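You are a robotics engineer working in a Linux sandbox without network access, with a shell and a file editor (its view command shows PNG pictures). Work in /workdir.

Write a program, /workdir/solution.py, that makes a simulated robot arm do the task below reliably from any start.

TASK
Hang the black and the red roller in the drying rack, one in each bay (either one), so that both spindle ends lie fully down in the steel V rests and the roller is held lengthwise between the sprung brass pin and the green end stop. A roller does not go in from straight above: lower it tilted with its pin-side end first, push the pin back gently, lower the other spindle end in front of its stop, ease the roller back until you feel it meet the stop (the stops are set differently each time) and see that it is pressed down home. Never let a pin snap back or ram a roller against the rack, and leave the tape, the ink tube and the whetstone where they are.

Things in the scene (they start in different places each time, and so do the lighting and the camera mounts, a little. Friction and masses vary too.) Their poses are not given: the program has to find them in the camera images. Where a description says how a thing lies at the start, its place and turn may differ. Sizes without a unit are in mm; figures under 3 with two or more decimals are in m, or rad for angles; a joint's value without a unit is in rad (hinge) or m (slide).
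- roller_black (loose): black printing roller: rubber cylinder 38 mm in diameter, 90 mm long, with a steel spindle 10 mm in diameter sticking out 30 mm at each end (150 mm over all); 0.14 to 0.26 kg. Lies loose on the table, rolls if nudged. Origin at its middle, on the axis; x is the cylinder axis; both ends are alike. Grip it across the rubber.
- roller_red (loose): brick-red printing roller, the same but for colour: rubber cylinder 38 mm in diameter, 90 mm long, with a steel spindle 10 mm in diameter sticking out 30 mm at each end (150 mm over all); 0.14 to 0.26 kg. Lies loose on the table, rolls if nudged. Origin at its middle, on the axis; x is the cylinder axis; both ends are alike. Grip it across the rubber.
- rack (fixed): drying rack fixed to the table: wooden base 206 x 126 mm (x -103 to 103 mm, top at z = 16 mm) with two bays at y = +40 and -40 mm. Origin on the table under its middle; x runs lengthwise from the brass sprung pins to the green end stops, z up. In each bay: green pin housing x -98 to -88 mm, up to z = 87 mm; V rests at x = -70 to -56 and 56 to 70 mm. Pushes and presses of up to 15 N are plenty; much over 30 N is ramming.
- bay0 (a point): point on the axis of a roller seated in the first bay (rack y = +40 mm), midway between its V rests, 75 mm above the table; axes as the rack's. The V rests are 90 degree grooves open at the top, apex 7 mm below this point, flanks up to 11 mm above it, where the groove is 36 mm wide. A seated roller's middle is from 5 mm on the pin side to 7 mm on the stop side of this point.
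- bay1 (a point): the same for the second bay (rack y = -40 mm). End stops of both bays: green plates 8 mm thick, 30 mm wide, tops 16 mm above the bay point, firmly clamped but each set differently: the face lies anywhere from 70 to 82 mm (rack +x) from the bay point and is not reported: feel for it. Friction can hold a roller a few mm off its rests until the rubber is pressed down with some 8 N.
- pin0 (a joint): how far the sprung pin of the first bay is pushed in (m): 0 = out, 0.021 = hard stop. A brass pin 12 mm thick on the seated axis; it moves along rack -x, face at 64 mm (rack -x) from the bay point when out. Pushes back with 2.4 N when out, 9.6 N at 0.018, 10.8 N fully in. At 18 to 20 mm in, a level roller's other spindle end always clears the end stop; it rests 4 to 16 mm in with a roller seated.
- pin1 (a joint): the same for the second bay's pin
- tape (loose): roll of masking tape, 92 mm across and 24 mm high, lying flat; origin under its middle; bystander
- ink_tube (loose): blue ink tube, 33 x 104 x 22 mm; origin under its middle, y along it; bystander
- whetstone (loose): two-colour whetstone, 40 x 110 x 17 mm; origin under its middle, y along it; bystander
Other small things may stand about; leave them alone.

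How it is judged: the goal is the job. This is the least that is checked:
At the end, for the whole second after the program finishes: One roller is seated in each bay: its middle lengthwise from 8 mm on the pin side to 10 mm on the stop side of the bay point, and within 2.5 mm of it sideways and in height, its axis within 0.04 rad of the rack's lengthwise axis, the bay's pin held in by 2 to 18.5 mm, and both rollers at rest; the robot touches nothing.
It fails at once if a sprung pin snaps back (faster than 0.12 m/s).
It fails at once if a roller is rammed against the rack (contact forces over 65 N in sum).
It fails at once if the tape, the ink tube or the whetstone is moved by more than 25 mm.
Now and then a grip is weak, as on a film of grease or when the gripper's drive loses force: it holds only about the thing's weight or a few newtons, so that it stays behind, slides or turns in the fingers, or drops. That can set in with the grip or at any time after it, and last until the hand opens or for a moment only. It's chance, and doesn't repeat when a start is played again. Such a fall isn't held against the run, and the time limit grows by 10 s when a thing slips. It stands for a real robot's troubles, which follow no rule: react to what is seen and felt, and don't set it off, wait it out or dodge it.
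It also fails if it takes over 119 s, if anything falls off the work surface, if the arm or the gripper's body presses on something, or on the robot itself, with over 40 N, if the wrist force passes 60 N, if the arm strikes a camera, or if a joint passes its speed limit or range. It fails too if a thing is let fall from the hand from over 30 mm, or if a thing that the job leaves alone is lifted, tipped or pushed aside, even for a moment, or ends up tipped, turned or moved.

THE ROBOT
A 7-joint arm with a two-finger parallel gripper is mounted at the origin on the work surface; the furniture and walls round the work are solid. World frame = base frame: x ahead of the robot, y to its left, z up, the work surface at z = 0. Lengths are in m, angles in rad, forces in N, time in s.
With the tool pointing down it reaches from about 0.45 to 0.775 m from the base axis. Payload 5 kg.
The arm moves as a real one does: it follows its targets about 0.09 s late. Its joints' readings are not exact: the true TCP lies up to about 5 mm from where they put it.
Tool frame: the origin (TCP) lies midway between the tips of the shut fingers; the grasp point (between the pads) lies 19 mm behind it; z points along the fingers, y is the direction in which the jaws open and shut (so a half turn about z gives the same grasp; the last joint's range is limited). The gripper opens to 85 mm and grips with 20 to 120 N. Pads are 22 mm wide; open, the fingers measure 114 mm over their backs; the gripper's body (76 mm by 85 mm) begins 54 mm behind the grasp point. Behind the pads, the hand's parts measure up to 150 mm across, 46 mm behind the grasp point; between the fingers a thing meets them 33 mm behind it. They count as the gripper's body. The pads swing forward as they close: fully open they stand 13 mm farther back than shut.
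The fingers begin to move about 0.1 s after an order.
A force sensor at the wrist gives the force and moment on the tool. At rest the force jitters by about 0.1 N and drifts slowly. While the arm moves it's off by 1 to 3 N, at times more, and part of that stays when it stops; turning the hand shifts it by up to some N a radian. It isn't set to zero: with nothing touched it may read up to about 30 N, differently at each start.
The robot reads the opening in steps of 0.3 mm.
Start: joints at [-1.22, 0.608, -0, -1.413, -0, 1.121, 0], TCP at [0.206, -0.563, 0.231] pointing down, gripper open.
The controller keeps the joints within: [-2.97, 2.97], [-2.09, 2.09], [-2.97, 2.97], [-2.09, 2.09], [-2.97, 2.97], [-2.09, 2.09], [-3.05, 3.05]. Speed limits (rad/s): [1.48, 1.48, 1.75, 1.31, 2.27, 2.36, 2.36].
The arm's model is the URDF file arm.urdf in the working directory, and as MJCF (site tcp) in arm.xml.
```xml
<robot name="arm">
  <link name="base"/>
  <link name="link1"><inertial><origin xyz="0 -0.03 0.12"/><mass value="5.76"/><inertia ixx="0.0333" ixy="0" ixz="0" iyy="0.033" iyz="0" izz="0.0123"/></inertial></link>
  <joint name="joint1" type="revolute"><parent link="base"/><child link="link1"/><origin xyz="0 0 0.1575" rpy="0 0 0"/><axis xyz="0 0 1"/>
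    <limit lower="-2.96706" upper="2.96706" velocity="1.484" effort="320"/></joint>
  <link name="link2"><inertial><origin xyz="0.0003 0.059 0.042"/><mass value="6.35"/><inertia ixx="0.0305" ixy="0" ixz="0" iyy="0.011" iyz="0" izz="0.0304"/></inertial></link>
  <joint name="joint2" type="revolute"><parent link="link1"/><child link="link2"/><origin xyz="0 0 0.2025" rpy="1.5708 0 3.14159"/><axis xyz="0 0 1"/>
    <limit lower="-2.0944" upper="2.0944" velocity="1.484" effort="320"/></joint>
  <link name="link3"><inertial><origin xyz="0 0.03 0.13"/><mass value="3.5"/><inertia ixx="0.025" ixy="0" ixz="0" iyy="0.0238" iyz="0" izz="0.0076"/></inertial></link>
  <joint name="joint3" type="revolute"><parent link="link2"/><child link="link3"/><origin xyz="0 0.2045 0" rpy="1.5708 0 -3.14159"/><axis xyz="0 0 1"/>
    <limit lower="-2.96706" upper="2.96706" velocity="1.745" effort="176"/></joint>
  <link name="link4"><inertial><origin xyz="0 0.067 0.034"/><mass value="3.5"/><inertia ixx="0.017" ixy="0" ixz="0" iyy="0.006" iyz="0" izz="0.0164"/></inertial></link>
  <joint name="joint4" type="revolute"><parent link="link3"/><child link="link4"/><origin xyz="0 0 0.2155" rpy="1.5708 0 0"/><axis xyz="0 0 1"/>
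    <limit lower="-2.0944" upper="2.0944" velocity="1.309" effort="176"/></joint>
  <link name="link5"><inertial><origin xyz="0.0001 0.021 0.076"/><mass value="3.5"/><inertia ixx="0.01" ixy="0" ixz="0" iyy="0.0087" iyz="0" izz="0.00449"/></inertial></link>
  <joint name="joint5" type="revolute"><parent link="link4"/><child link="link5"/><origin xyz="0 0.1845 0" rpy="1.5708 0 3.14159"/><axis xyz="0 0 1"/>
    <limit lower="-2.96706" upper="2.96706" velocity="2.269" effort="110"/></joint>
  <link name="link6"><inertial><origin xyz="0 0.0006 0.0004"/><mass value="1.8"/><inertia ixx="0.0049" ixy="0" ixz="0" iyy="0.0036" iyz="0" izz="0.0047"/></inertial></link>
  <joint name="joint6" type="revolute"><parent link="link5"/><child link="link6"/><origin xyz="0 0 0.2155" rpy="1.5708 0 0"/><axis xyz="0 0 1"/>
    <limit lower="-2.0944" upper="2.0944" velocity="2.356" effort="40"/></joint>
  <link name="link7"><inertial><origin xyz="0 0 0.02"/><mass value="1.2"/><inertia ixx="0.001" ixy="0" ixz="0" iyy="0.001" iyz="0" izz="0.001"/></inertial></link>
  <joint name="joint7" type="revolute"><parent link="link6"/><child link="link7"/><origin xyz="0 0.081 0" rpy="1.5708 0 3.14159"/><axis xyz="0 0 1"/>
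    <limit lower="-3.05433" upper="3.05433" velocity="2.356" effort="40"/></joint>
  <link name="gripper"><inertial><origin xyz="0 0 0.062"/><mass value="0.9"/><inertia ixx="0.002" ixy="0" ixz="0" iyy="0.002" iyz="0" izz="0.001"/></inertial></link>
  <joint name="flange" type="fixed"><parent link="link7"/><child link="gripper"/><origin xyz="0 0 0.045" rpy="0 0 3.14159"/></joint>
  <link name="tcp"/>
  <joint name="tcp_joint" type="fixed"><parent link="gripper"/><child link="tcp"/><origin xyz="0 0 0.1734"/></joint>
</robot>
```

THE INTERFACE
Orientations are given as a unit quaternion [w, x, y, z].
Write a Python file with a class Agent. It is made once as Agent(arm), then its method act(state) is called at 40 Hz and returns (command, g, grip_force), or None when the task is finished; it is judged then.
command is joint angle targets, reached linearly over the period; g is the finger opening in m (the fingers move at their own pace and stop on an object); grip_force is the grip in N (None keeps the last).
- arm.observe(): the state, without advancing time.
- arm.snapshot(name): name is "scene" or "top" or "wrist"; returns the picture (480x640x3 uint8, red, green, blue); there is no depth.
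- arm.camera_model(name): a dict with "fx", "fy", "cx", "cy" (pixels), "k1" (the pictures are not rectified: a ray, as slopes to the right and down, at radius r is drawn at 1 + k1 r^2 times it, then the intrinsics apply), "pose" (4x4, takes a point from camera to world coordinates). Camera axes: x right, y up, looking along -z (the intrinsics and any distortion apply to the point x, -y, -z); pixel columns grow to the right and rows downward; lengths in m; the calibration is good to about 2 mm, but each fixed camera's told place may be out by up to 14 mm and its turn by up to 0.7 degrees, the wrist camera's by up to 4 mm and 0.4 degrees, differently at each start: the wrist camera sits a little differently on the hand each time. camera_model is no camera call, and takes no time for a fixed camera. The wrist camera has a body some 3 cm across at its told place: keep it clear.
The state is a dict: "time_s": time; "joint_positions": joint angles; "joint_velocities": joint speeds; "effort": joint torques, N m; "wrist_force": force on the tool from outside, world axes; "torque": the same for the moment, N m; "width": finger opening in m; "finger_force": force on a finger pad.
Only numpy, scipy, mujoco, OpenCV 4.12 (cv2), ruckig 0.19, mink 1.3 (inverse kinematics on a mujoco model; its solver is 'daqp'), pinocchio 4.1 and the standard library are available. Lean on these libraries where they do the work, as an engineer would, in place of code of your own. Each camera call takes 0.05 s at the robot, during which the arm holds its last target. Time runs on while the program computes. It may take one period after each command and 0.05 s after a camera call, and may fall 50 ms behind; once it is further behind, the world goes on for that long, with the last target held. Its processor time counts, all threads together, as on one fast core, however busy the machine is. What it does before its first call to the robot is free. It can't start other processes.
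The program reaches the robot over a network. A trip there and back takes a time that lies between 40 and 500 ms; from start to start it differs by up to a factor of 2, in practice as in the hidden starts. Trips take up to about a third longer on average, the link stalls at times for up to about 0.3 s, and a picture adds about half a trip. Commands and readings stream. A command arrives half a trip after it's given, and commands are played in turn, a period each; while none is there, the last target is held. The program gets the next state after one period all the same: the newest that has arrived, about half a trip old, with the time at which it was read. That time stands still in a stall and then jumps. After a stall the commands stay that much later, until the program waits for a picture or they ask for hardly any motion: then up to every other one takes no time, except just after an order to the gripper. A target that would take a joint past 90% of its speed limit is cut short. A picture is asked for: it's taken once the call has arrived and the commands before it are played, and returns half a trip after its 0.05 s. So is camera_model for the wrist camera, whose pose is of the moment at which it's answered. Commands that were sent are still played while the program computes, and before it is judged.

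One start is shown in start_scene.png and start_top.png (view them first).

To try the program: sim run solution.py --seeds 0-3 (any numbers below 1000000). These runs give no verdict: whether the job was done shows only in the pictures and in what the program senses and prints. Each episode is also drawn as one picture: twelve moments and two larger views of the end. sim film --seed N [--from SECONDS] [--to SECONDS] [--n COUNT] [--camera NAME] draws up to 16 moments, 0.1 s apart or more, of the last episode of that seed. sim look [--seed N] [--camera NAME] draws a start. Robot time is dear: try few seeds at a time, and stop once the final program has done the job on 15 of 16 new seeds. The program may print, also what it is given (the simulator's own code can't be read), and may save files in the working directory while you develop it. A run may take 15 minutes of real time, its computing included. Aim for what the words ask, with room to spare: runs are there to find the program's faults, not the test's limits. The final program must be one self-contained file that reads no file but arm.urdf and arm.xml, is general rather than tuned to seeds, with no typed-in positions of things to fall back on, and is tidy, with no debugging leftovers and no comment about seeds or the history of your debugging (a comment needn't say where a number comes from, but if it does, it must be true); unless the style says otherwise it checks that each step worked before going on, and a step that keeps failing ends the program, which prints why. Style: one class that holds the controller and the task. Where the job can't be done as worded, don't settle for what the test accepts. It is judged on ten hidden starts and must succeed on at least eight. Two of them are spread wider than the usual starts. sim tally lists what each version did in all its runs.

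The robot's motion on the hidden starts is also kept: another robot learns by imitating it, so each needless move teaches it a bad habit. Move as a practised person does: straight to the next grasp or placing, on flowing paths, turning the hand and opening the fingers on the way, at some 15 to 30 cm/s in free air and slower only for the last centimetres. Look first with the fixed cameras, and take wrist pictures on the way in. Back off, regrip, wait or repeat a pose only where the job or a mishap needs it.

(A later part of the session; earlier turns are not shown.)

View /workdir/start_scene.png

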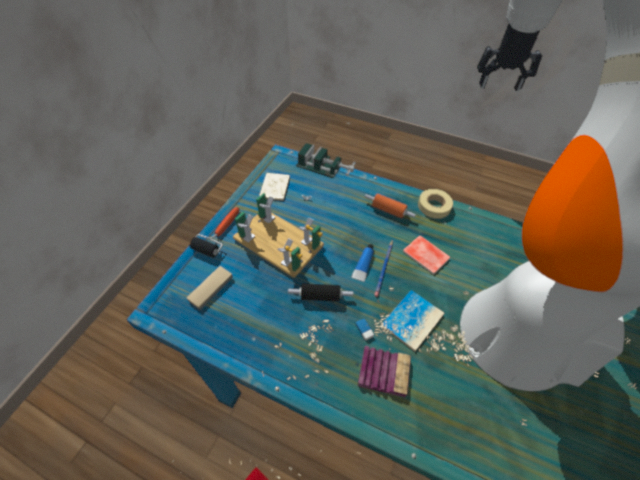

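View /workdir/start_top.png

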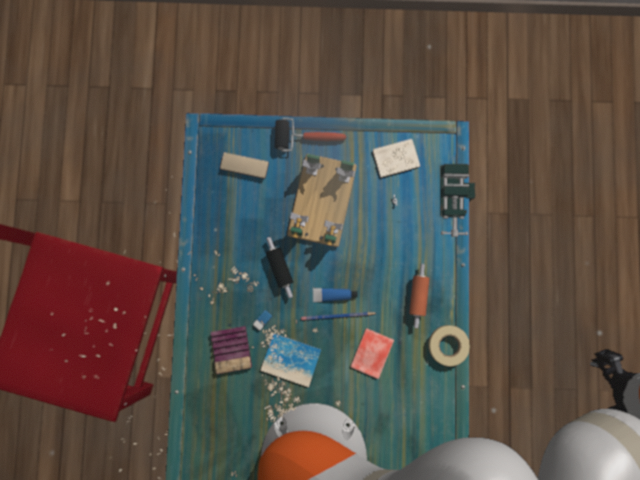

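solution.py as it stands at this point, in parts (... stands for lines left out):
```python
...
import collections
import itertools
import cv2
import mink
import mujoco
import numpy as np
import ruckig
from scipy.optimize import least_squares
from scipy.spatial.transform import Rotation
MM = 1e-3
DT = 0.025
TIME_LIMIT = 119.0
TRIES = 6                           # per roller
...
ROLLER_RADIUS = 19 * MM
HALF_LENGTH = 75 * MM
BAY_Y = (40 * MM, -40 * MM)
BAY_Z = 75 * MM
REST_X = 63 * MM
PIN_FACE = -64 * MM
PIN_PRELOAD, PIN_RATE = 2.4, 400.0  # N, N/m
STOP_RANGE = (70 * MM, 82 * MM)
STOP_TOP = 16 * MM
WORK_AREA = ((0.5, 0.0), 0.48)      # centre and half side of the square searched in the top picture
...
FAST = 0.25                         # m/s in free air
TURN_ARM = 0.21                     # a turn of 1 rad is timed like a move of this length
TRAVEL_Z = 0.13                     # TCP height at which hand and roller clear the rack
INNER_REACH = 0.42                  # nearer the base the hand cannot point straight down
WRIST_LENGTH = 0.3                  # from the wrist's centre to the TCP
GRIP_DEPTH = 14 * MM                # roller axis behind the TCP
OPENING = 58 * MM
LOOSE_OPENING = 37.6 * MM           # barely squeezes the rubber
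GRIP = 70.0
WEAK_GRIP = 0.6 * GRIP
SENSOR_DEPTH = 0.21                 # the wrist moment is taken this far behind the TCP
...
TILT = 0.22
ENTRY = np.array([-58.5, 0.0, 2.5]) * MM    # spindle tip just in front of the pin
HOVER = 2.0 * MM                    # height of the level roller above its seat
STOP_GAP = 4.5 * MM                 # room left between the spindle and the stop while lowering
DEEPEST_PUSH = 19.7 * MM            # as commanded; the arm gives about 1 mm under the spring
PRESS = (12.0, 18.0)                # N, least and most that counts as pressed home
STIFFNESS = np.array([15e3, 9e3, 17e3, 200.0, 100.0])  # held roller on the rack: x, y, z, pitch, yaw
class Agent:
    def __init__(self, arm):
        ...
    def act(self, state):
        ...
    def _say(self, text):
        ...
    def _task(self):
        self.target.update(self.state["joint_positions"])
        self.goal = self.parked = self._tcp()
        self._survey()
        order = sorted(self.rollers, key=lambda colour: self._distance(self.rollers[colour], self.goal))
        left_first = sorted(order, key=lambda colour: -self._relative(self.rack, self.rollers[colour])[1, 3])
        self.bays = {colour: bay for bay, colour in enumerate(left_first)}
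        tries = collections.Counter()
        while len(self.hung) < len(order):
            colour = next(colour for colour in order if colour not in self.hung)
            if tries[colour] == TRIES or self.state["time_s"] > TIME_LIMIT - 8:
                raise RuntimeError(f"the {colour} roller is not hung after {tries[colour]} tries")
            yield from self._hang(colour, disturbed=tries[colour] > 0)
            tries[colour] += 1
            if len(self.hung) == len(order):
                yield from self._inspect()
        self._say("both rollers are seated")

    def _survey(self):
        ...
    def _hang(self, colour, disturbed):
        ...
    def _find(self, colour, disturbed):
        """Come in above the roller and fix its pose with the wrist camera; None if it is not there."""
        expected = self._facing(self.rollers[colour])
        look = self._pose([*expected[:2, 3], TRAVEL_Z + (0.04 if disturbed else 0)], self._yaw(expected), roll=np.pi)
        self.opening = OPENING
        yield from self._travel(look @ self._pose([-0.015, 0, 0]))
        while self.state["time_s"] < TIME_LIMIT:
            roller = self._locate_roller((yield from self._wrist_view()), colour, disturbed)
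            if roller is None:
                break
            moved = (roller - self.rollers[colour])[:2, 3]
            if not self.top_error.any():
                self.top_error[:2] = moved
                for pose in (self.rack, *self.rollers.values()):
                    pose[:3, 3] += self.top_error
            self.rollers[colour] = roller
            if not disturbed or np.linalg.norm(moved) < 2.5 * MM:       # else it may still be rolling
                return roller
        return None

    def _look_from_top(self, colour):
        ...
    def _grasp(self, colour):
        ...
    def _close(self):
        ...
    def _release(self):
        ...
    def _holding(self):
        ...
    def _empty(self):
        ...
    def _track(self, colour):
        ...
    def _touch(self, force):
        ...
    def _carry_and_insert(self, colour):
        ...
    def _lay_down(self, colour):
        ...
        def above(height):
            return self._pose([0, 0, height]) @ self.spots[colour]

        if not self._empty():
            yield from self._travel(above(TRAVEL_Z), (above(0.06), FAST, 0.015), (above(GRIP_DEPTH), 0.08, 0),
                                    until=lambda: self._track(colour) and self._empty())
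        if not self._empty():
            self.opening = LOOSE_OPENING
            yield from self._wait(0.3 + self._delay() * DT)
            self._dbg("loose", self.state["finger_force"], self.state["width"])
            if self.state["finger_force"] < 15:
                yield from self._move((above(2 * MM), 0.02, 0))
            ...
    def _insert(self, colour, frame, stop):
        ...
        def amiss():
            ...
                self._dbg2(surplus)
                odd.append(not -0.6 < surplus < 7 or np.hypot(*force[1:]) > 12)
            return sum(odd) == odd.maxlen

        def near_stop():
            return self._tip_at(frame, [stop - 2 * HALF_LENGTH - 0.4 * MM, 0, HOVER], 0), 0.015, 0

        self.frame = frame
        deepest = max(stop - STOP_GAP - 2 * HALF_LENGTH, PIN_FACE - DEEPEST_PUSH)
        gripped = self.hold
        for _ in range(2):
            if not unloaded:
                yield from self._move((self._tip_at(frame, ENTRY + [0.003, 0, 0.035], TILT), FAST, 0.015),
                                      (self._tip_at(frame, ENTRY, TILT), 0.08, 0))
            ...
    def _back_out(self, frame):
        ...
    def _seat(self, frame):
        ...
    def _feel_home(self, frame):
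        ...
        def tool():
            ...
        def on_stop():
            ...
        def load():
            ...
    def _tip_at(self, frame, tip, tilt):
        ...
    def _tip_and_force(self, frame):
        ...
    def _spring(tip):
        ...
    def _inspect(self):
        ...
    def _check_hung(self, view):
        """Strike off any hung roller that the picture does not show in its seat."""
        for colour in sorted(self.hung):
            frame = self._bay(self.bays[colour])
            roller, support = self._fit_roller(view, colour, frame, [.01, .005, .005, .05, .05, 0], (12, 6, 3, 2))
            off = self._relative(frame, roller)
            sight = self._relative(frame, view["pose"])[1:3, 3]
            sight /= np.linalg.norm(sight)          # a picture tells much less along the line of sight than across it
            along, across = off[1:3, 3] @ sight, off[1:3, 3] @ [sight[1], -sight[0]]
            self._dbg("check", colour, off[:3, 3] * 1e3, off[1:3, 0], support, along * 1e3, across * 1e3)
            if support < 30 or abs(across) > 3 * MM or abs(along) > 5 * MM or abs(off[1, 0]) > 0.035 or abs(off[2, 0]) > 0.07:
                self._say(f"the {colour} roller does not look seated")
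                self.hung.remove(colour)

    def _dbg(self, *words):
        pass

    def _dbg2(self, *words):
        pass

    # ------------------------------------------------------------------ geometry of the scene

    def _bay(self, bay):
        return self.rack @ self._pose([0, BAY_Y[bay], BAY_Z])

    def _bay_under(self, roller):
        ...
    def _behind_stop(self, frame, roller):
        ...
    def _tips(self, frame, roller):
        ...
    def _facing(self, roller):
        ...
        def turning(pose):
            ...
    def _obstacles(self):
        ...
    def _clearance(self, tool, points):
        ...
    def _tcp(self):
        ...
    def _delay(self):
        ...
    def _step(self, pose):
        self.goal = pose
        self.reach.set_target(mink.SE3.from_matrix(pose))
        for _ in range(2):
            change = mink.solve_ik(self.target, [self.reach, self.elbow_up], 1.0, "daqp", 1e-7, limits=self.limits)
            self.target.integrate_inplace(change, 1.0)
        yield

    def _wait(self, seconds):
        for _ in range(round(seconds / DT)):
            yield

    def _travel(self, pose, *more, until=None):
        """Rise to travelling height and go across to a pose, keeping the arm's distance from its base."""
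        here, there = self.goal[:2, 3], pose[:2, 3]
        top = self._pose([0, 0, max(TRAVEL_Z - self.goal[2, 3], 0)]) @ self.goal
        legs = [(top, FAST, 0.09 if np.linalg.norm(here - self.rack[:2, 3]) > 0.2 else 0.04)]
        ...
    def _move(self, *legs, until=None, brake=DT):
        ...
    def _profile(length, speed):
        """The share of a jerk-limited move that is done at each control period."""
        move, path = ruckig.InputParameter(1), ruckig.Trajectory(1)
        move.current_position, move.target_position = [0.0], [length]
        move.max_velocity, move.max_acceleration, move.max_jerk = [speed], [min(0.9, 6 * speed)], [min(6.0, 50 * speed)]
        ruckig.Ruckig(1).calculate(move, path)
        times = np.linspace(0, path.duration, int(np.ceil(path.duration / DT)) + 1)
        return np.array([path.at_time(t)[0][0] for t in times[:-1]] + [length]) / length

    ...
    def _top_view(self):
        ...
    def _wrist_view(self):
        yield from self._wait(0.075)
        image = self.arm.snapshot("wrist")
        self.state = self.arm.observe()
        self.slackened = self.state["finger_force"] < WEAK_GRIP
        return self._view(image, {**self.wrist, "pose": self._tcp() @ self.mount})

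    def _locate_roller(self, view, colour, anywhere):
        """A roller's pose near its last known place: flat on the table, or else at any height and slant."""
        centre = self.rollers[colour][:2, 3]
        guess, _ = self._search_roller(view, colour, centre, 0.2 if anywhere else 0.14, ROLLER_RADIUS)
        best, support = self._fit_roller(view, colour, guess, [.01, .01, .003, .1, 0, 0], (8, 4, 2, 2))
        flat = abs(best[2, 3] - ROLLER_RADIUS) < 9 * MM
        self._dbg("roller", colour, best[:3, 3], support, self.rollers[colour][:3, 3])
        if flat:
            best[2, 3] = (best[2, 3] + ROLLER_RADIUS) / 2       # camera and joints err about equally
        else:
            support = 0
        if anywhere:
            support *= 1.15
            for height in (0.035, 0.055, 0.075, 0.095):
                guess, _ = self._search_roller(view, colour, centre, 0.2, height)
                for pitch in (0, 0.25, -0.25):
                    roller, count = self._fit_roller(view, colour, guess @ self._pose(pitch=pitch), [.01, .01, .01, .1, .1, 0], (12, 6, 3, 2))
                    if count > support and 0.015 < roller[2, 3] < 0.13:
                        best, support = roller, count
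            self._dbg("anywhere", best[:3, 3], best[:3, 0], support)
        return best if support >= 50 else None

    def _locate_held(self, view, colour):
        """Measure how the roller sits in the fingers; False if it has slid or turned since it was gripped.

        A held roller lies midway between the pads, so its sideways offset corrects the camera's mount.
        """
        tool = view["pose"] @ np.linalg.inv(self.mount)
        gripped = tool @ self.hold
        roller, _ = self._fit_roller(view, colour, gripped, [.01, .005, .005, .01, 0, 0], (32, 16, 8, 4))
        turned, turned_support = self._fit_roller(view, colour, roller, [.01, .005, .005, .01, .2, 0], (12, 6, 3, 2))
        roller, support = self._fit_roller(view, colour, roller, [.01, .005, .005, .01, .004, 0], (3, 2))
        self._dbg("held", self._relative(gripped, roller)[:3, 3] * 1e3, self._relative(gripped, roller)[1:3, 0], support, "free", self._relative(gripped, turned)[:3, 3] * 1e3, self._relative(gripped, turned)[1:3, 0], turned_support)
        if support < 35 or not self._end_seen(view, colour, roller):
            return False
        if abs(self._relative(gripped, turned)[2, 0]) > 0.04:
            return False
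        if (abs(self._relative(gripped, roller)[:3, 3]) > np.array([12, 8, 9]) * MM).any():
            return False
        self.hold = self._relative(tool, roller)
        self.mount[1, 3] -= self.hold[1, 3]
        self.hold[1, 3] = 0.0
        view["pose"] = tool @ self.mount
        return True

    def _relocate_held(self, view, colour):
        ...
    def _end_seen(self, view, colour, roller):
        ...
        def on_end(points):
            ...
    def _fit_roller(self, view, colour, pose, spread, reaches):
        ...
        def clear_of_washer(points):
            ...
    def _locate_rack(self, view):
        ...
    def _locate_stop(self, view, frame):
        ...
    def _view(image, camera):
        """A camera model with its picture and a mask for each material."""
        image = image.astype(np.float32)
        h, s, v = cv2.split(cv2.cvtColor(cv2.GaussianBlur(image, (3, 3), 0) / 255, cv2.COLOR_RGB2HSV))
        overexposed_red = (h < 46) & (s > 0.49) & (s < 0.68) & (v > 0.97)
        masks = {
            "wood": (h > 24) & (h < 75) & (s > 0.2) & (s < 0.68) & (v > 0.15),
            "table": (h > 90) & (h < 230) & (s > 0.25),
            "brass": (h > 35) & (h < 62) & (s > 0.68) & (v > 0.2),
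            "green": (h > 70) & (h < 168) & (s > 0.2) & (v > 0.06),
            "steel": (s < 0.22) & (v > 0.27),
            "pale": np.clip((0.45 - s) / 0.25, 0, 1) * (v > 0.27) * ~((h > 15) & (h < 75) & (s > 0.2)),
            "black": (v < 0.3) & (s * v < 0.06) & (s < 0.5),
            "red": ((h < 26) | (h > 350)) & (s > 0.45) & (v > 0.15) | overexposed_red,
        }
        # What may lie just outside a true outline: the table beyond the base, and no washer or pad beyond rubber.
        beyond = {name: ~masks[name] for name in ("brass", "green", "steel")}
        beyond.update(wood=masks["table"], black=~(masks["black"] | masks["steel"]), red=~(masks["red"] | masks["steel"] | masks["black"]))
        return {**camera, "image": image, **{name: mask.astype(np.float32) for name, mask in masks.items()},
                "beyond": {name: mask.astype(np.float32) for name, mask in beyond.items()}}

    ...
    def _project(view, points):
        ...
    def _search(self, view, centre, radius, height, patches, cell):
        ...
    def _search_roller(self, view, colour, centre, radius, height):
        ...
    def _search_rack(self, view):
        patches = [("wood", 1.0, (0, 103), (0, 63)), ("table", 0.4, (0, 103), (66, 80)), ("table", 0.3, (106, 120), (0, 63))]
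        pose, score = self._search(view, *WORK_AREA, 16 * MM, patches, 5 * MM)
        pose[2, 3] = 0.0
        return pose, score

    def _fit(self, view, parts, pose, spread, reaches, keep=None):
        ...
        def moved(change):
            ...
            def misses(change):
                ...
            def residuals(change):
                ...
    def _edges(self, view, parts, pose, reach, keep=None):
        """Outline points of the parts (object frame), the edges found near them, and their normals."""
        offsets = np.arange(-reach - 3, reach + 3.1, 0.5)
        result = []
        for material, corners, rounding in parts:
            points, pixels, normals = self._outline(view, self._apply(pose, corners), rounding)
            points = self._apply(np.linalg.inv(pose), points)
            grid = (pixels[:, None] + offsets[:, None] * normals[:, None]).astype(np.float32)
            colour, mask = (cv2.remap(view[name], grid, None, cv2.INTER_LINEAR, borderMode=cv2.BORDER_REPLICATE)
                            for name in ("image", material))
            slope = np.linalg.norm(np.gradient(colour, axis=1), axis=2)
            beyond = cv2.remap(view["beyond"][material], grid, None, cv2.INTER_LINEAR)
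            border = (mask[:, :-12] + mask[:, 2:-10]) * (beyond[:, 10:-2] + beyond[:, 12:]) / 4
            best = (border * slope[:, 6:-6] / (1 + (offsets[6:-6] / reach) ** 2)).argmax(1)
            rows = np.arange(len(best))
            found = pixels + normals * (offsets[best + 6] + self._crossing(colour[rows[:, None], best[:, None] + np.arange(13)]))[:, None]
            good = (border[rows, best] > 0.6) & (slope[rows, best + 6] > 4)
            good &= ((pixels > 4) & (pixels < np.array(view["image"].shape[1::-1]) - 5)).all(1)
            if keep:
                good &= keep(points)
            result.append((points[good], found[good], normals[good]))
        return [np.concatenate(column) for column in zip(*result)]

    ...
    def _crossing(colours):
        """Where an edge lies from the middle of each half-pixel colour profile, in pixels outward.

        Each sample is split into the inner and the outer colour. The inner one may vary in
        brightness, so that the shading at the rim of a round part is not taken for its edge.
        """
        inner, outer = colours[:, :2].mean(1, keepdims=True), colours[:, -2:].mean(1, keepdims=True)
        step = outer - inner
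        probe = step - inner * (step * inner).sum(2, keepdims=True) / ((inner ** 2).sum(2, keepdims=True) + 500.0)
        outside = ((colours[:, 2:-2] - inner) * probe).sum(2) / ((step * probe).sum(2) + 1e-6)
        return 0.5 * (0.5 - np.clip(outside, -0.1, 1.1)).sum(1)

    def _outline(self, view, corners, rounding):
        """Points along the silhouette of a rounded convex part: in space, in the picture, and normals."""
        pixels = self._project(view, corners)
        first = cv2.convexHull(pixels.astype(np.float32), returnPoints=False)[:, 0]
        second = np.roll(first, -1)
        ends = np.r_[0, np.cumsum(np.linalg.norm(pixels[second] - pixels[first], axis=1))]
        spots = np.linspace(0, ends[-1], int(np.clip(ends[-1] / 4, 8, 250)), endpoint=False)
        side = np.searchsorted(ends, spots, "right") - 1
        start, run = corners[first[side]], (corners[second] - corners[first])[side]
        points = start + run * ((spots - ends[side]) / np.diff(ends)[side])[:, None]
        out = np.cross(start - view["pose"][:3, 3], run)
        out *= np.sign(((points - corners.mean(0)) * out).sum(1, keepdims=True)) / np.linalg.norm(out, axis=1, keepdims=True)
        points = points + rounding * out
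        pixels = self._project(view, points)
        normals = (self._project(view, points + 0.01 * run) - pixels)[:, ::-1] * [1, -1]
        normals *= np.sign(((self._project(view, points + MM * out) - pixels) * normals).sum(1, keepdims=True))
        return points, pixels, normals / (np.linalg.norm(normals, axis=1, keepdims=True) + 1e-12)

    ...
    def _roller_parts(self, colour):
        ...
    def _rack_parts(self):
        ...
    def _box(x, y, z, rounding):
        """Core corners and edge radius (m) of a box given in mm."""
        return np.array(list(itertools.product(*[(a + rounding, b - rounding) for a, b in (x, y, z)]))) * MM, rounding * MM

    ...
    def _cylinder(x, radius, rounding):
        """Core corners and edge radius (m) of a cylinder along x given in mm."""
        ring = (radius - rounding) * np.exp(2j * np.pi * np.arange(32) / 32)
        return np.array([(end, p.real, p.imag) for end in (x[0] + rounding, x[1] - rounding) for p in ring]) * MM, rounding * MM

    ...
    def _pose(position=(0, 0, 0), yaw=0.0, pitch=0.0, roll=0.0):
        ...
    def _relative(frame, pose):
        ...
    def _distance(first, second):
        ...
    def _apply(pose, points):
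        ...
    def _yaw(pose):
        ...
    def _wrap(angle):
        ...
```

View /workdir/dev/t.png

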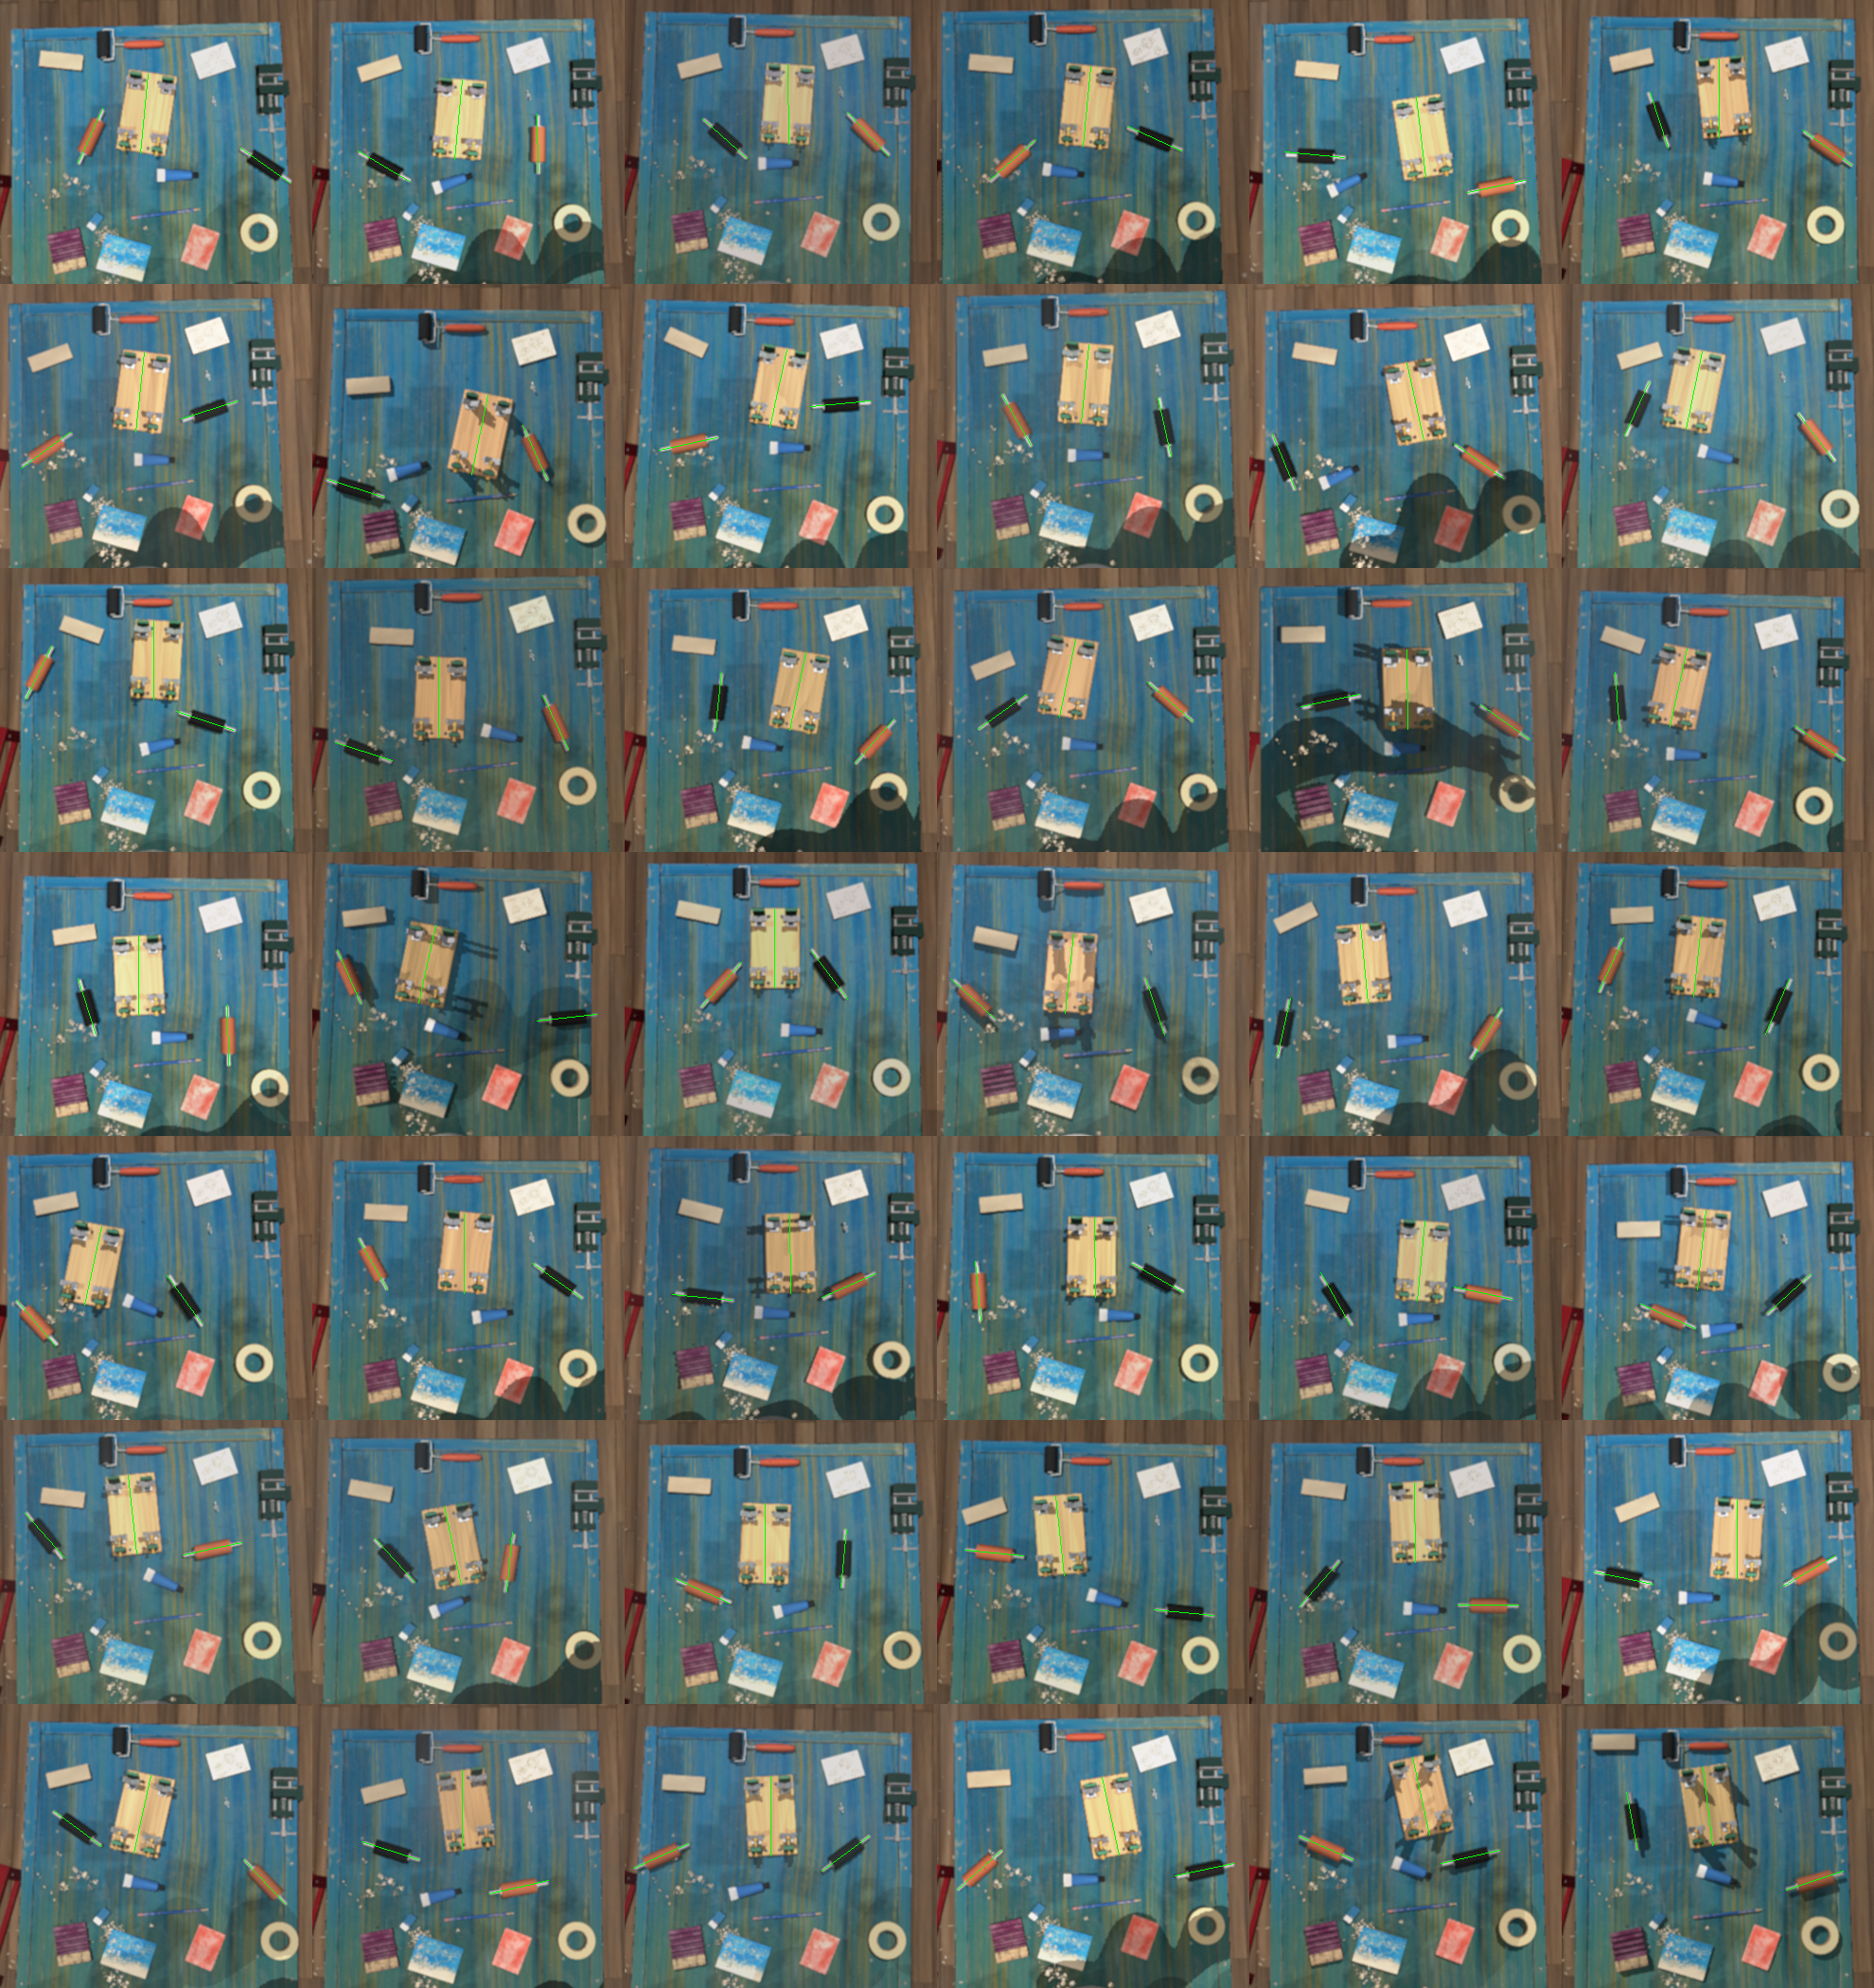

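```bash
cd /workdir && python3 - <<'P'
import re
s=open('solution.py').read()
def rep(a,b):
    global s
    assert s.count(a)==1,(s.count(a),a)
    s=s.replace(a,b)
rep('''            yield from self._wait(0.3 + self._delay() * DT)
            self._dbg("loose", self.state["finger_force"], self.state["width"])
            if self.state["finger_force"] < 15:
''','''            if (yield from self._wait(1.2, until=lambda: self.state["finger_force"] < 15)):
''')
rep('''    def _wait(self, seconds):
        for _ in range(round(seconds / DT)):
            yield
''','''    def _wait(self, seconds, until=None):
        """Hold still; True if `until` came to hold before the time was up."""
        for _ in range(round(seconds / DT)):
            yield
            if until and until():
                return True
        return False
''')
rep('''        while self.state["time_s"] < TIME_LIMIT:
            roller = self._locate_roller''','''        for _ in range(10):
            roller = self._locate_roller''')
rep('''        look = self._pose([*expected[:2, 3], TRAVEL_Z + (0.04 if disturbed else 0)], self._yaw(expected), roll=np.pi)
''','''        height = TRAVEL_Z + (0.04 if disturbed else 0)
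        look = self._pose([*expected[:2, 3], height], self._yaw(expected), roll=np.pi)
''')
rep('''            if support < 30 or abs(across) > 3 * MM or abs(along) > 5 * MM or abs(off[1, 0]) > 0.035 or abs(off[2, 0]) > 0.07:
''','''            askew = abs(off[1, 0]) > 0.035 or abs(off[2, 0]) > 0.07
            if support < 30 or abs(across) > 3 * MM or abs(along) > 5 * MM or askew:
''')
rep('''                    roller, count = self._fit_roller(view, colour, guess @ self._pose(pitch=pitch), [.01, .01, .01, .1, .1, 0], (12, 6, 3, 2))
''','''                    roller, count = self._fit_roller(view, colour, guess @ self._pose(pitch=pitch),
                                                     [.01, .01, .01, .1, .1, 0], (12, 6, 3, 2))
''')
rep('''        beyond.update(wood=masks["table"], black=~(masks["black"] | masks["steel"]), red=~(masks["red"] | masks["steel"] | masks["black"]))
''','''        beyond.update(wood=masks["table"], black=~(masks["black"] | masks["steel"]),
                      red=~(masks["red"] | masks["steel"] | masks["black"]))
''')
rep('''        patches = [("wood", 1.0, (0, 103), (0, 63)), ("table", 0.4, (0, 103), (66, 80)), ("table", 0.3, (106, 120), (0, 63))]
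''','''        patches = [("wood", 1.0, (0, 103), (0, 63)),
                   ("table", 0.4, (0, 103), (66, 80)), ("table", 0.3, (106, 120), (0, 63))]
''')
rep('''            found = pixels + normals * (offsets[best + 6] + self._crossing(colour[rows[:, None], best[:, None] + np.arange(13)]))[:, None]
''','''            profiles = colour[rows[:, None], best[:, None] + np.arange(13)]
            found = pixels + normals * (offsets[best + 6] + self._crossing(profiles))[:, None]
''')
rep('''        probe = step - inner * (step * inner).sum(2, keepdims=True) / ((inner ** 2).sum(2, keepdims=True) + 500.0)
''','''        brightness = (inner ** 2).sum(2, keepdims=True) + 500.0     # padded, as near-black has no reliable hue
        probe = step - inner * (step * inner).sum(2, keepdims=True) / brightness
''')
rep('''        out *= np.sign(((points - corners.mean(0)) * out).sum(1, keepdims=True)) / np.linalg.norm(out, axis=1, keepdims=True)
''','''        out /= np.linalg.norm(out, axis=1, keepdims=True)
        out *= np.sign(((points - corners.mean(0)) * out).sum(1, keepdims=True))
''')
rep('''        return np.array(list(itertools.product(*[(a + rounding, b - rounding) for a, b in (x, y, z)]))) * MM, rounding * MM
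''','''        corners = itertools.product(*[(low + rounding, high - rounding) for low, high in (x, y, z)])
        return np.array(list(corners)) * MM, rounding * MM
''')
rep('''        return np.array([(end, p.real, p.imag) for end in (x[0] + rounding, x[1] - rounding) for p in ring]) * MM, rounding * MM
''','''        corners = [(end, p.real, p.imag) for end in (x[0] + rounding, x[1] - rounding) for p in ring]
        return np.array(corners) * MM, rounding * MM
''')
rep('''        move.max_velocity, move.max_acceleration, move.max_jerk = [speed], [min(0.9, 6 * speed)], [min(6.0, 50 * speed)]
''','''        move.max_velocity = [speed]
        move.max_acceleration, move.max_jerk = [min(0.9, 6 * speed)], [min(6.0, 50 * speed)]
''')
rep('''            yield from self._wait(0.075)''' if False else '''        self._say("both rollers are seated")''','''        self._say("both rollers are seated")''')
open('dev/hooked.py','w').write(s)
rep('''    def _dbg(self, *words):
        pass

    def _dbg2(self, *words):
        pass

''','')
s=''.join(l for l in s.splitlines(True) if 'self._dbg' not in l and l.strip()!='self.frame = frame')
rep("turned, turned_support =","turned, _ =")
open('solution.py','w').write(s)
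P
awk 'length>120{print FILENAME": "FNR": "length}' solution.py; python3 -m pyflakes solution.py 2>&1 | head; grep -n -i "seed\|dbg\|debug" solution.py; sed -n 1,60p solution.py; sed -n 262,365p solution.py; sed -n 665,690p solution.py
```

```text
solution.py: 876: 121
"""Hang the black and the red roller in the drying rack.

The top camera gives the rough layout. A wrist picture on the way in fixes each roller, and a
second one shows the held roller and the rack together, so that the errors of the arm and of the
camera mount cancel. The pin, the end stop and the V rests are then felt with the wrist sensor.

Poses are 4x4 matrices. A roller's frame has x along its axis and z up. The steps of the task are
generators that yield once per control period.
"""
import collections
import itertools

import cv2
import mink
import mujoco
import numpy as np
import ruckig
from scipy.optimize import least_squares
from scipy.spatial.transform import Rotation

MM = 1e-3
DT = 0.025
TIME_LIMIT = 119.0
TRIES = 6                           # per roller

# Rollers and rack; x and z of the bay's parts are measured from the bay point.
ROLLER_RADIUS = 19 * MM
HALF_LENGTH = 75 * MM
BAY_Y = (40 * MM, -40 * MM)
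BAY_Z = 75 * MM
REST_X = 63 * MM
PIN_FACE = -64 * MM
PIN_PRELOAD, PIN_RATE = 2.4, 400.0  # N, N/m
STOP_RANGE = (70 * MM, 82 * MM)
STOP_TOP = 16 * MM
WORK_AREA = ((0.5, 0.0), 0.48)      # centre and half side of the square searched in the top picture

# Hand and motion.
FAST = 0.25                         # m/s in free air
TURN_ARM = 0.21                     # a turn of 1 rad is timed like a move of this length
TRAVEL_Z = 0.13                     # TCP height at which hand and roller clear the rack
INNER_REACH = 0.42                  # nearer the base the hand cannot point straight down
WRIST_LENGTH = 0.3                  # from the wrist's centre to the TCP
GRIP_DEPTH = 14 * MM                # roller axis behind the TCP
OPENING = 58 * MM
LOOSE_OPENING = 37.6 * MM           # barely squeezes the rubber
GRIP = 70.0
WEAK_GRIP = 0.6 * GRIP
SENSOR_DEPTH = 0.21                 # the wrist moment is taken this far behind the TCP

# Hanging a roller.
TILT = 0.22
ENTRY = np.array([-58.5, 0.0, 2.5]) * MM    # spindle tip just in front of the pin
HOVER = 2.0 * MM                    # height of the level roller above its seat
STOP_GAP = 4.5 * MM                 # room left between the spindle and the stop while lowering
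DEEPEST_PUSH = 19.7 * MM            # as commanded; the arm gives about 1 mm under the spring
PRESS = (12.0, 18.0)                # N, least and most that counts as pressed home
STIFFNESS = np.array([15e3, 9e3, 17e3, 200.0, 100.0])  # held roller on the rack: x, y, z, pitch, yaw


    def _carry_and_insert(self, colour):
        """Take the held roller to its bay and hang it. After a mishap it is laid back on the table."""
        bay = self.bays[colour]
        # Short of the bay and outside it, the wrist camera sees the rack beside the held roller.
        short = 0.03 - 0.12 * abs(self.hold[2, 0])
        look = self._bay(bay) @ self._pose([-short, np.copysign(0.06, BAY_Y[bay]), 0.085]) @ np.linalg.inv(self.hold)
        yield from self._travel(look, until=lambda: self._track(colour))
        if self._holding():
            view = yield from self._wrist_view()
            if not self.slackened and self._locate_held(view, colour):
                if not self._locate_rack(view):
                    yield from self._move((self._pose([0, 0, 0.06]) @ look, FAST, 0))
                    view = yield from self._wrist_view()
                    if not self._locate_rack(view):
                        raise RuntimeError("the wrist camera does not show the rack")
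                self.free_torque = self.state["torque"]
                frame = self.rollers[colour] = self._bay(bay)
                if (yield from self._insert(colour, frame, self._locate_stop(view, frame))):
                    return (yield from self._seat(frame))
        self._say(f"the {colour} roller did not stay put in the fingers")
        yield from self._lay_down(colour)
        return False

    def _lay_down(self, colour):
        """Bring a badly held roller back to its first place.

        It may hang low, so the fingers are eased for the last bit: on meeting the table it slides in them.
        """
        def above(height):
            return self._pose([0, 0, height]) @ self.spots[colour]

        if not self._empty():
            yield from self._travel(above(TRAVEL_Z), (above(0.06), FAST, 0.015), (above(GRIP_DEPTH), 0.08, 0),
                                    until=lambda: self._track(colour) and self._empty())
        if not self._empty():
            self.opening = LOOSE_OPENING
            if (yield from self._wait(1.2, until=lambda: self.state["finger_force"] < 15)):
                yield from self._move((above(2 * MM), 0.02, 0))
            self._track(colour)

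    def _insert(self, colour, frame, stop):
        """Push the pin back with the tilted roller, lower the far end and come up close to the stop.

        The load has to follow the pin's spring all the way. If it does not, the roller has slipped
        or caught: a picture then tells whether to carry on or to back it out.
        """
        unloaded, odd = [], collections.deque(maxlen=3)
        on_rest = self._touch(5)

        def amiss():
            tip, force = self._tip_and_force(frame)
            if self.slackened:
                return True
            if np.linalg.norm(tip - ENTRY) < 2.5 * MM:
                if on_rest():
                    unloaded.clear()
                    return True
                unloaded.append([self.state["wrist_force"], self.state["torque"]])
                self.free_force = np.median(unloaded, axis=0)[0]
            if not unloaded or tip[0] > PIN_FACE - 3 * MM:
                return False
            if self._behind_stop(frame, self._tcp() @ self.hold):
                odd.append(not -7 < force[0] - self._spring(tip) < 7 or np.hypot(*force[1:]) > 18)
            else:
                # The wrist moment is far quieter than the force, and shows a slip of a few millimetres.
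                moment = (self.state["torque"] - np.median(unloaded, axis=0)[1]) @ frame[:3, 1]
                surplus = -moment / (SENSOR_DEPTH - GRIP_DEPTH) - self._spring(tip)
                odd.append(not -0.6 < surplus < 7 or np.hypot(*force[1:]) > 12)
            return sum(odd) == odd.maxlen

        def near_stop():
            return self._tip_at(frame, [stop - 2 * HALF_LENGTH - 0.4 * MM, 0, HOVER], 0), 0.015, 0

        deepest = max(stop - STOP_GAP - 2 * HALF_LENGTH, PIN_FACE - DEEPEST_PUSH)
        gripped = self.hold
        for _ in range(2):
            if not unloaded:
                yield from self._move((self._tip_at(frame, ENTRY + [0.003, 0, 0.035], TILT), FAST, 0.015),
                                      (self._tip_at(frame, ENTRY, TILT), 0.08, 0))
            odd.clear()
            if not (yield from self._move((self._tip_at(frame, [deepest + 0.7 * MM, 0, ENTRY[2]], TILT), 0.022, 0),
                                          (self._tip_at(frame, [deepest, 0, HOVER], 0), 0.04, 1 * MM),
                                          near_stop(), until=amiss)):
                return True
            self._say("the roller feels wrong on its way in")
            yield from self._move((self._tcp(), 0.06, 0))   # takes back what was sent since that reading
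            if self._empty():
                return False
            if not self._relocate_held((yield from self._wrist_view()), colour):
                break
            if self._behind_stop(frame, self.goal @ self.hold):
                yield from self._move(near_stop())
                return True
            slip = self._relative(gripped, self.hold)
            if self.slackened or np.linalg.norm(slip[:3, 3]) > 6 * MM or abs(slip[2, 0]) > 0.03:
                break
            self.hold[:3, :3] = gripped[:3, :3]
        yield from self._back_out(frame)
        return False

    def _back_out(self, frame):
        """Tilt the far end clear of the stop and draw the roller off the pin, slowly enough for it to follow."""
        tip = self._tips(frame, self.goal @ self.hold)[0]
        if tip[0] < ENTRY[0]:
        tool = view["pose"] @ np.linalg.inv(self.mount)
        fits = [self._fit_roller(view, colour, tool @ self.hold @ self._pose([slide, 0, 0], pitch=turn),
                                 [.01, .002, .01, .005, .2, 0], (20, 10, 5, 3, 2))
                for slide in (0, 0.012) for turn in (0, 0.12, -0.12)]
        fits = [(roller, support) for roller, support in fits if support >= 45 and self._end_seen(view, colour, roller)]
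        if fits:
            self.hold = self._relative(tool, max(fits, key=lambda fit: fit[1])[0])
        return bool(fits)

    def _end_seen(self, view, colour, roller):
        """Whether edges across the axis bear out the held roller's lengthwise place."""
        def on_end(points):
            return (points[:, 0] > 74.5 * MM) | (abs(points[:, 0] - 45 * MM) < 1.2 * MM)
        return len(self._edges(view, self._roller_parts(colour), roller, 2, on_end)[0]) >= 4

    def _fit_roller(self, view, colour, pose, spread, reaches):
        """Fit a roller, leaving out the outline of each spindle's root, which a washer surrounds."""
        def clear_of_washer(points):
            return (abs(points[:, 0]) > 51 * MM) | (np.hypot(points[:, 1], points[:, 2]) > 12 * MM)
        return self._fit(view, self._roller_parts(colour), pose, spread, reaches, clear_of_washer)

    def _locate_rack(self, view):
        """Refine the rack's pose; False if the picture does not bear the result out."""
        guess = self.rack
        if not self.rack_seen:
            guess, _ = self._fit(view, self.rack_parts[:1], guess, [.02, .02, 0, .1, 0, 0], (28, 14))
```

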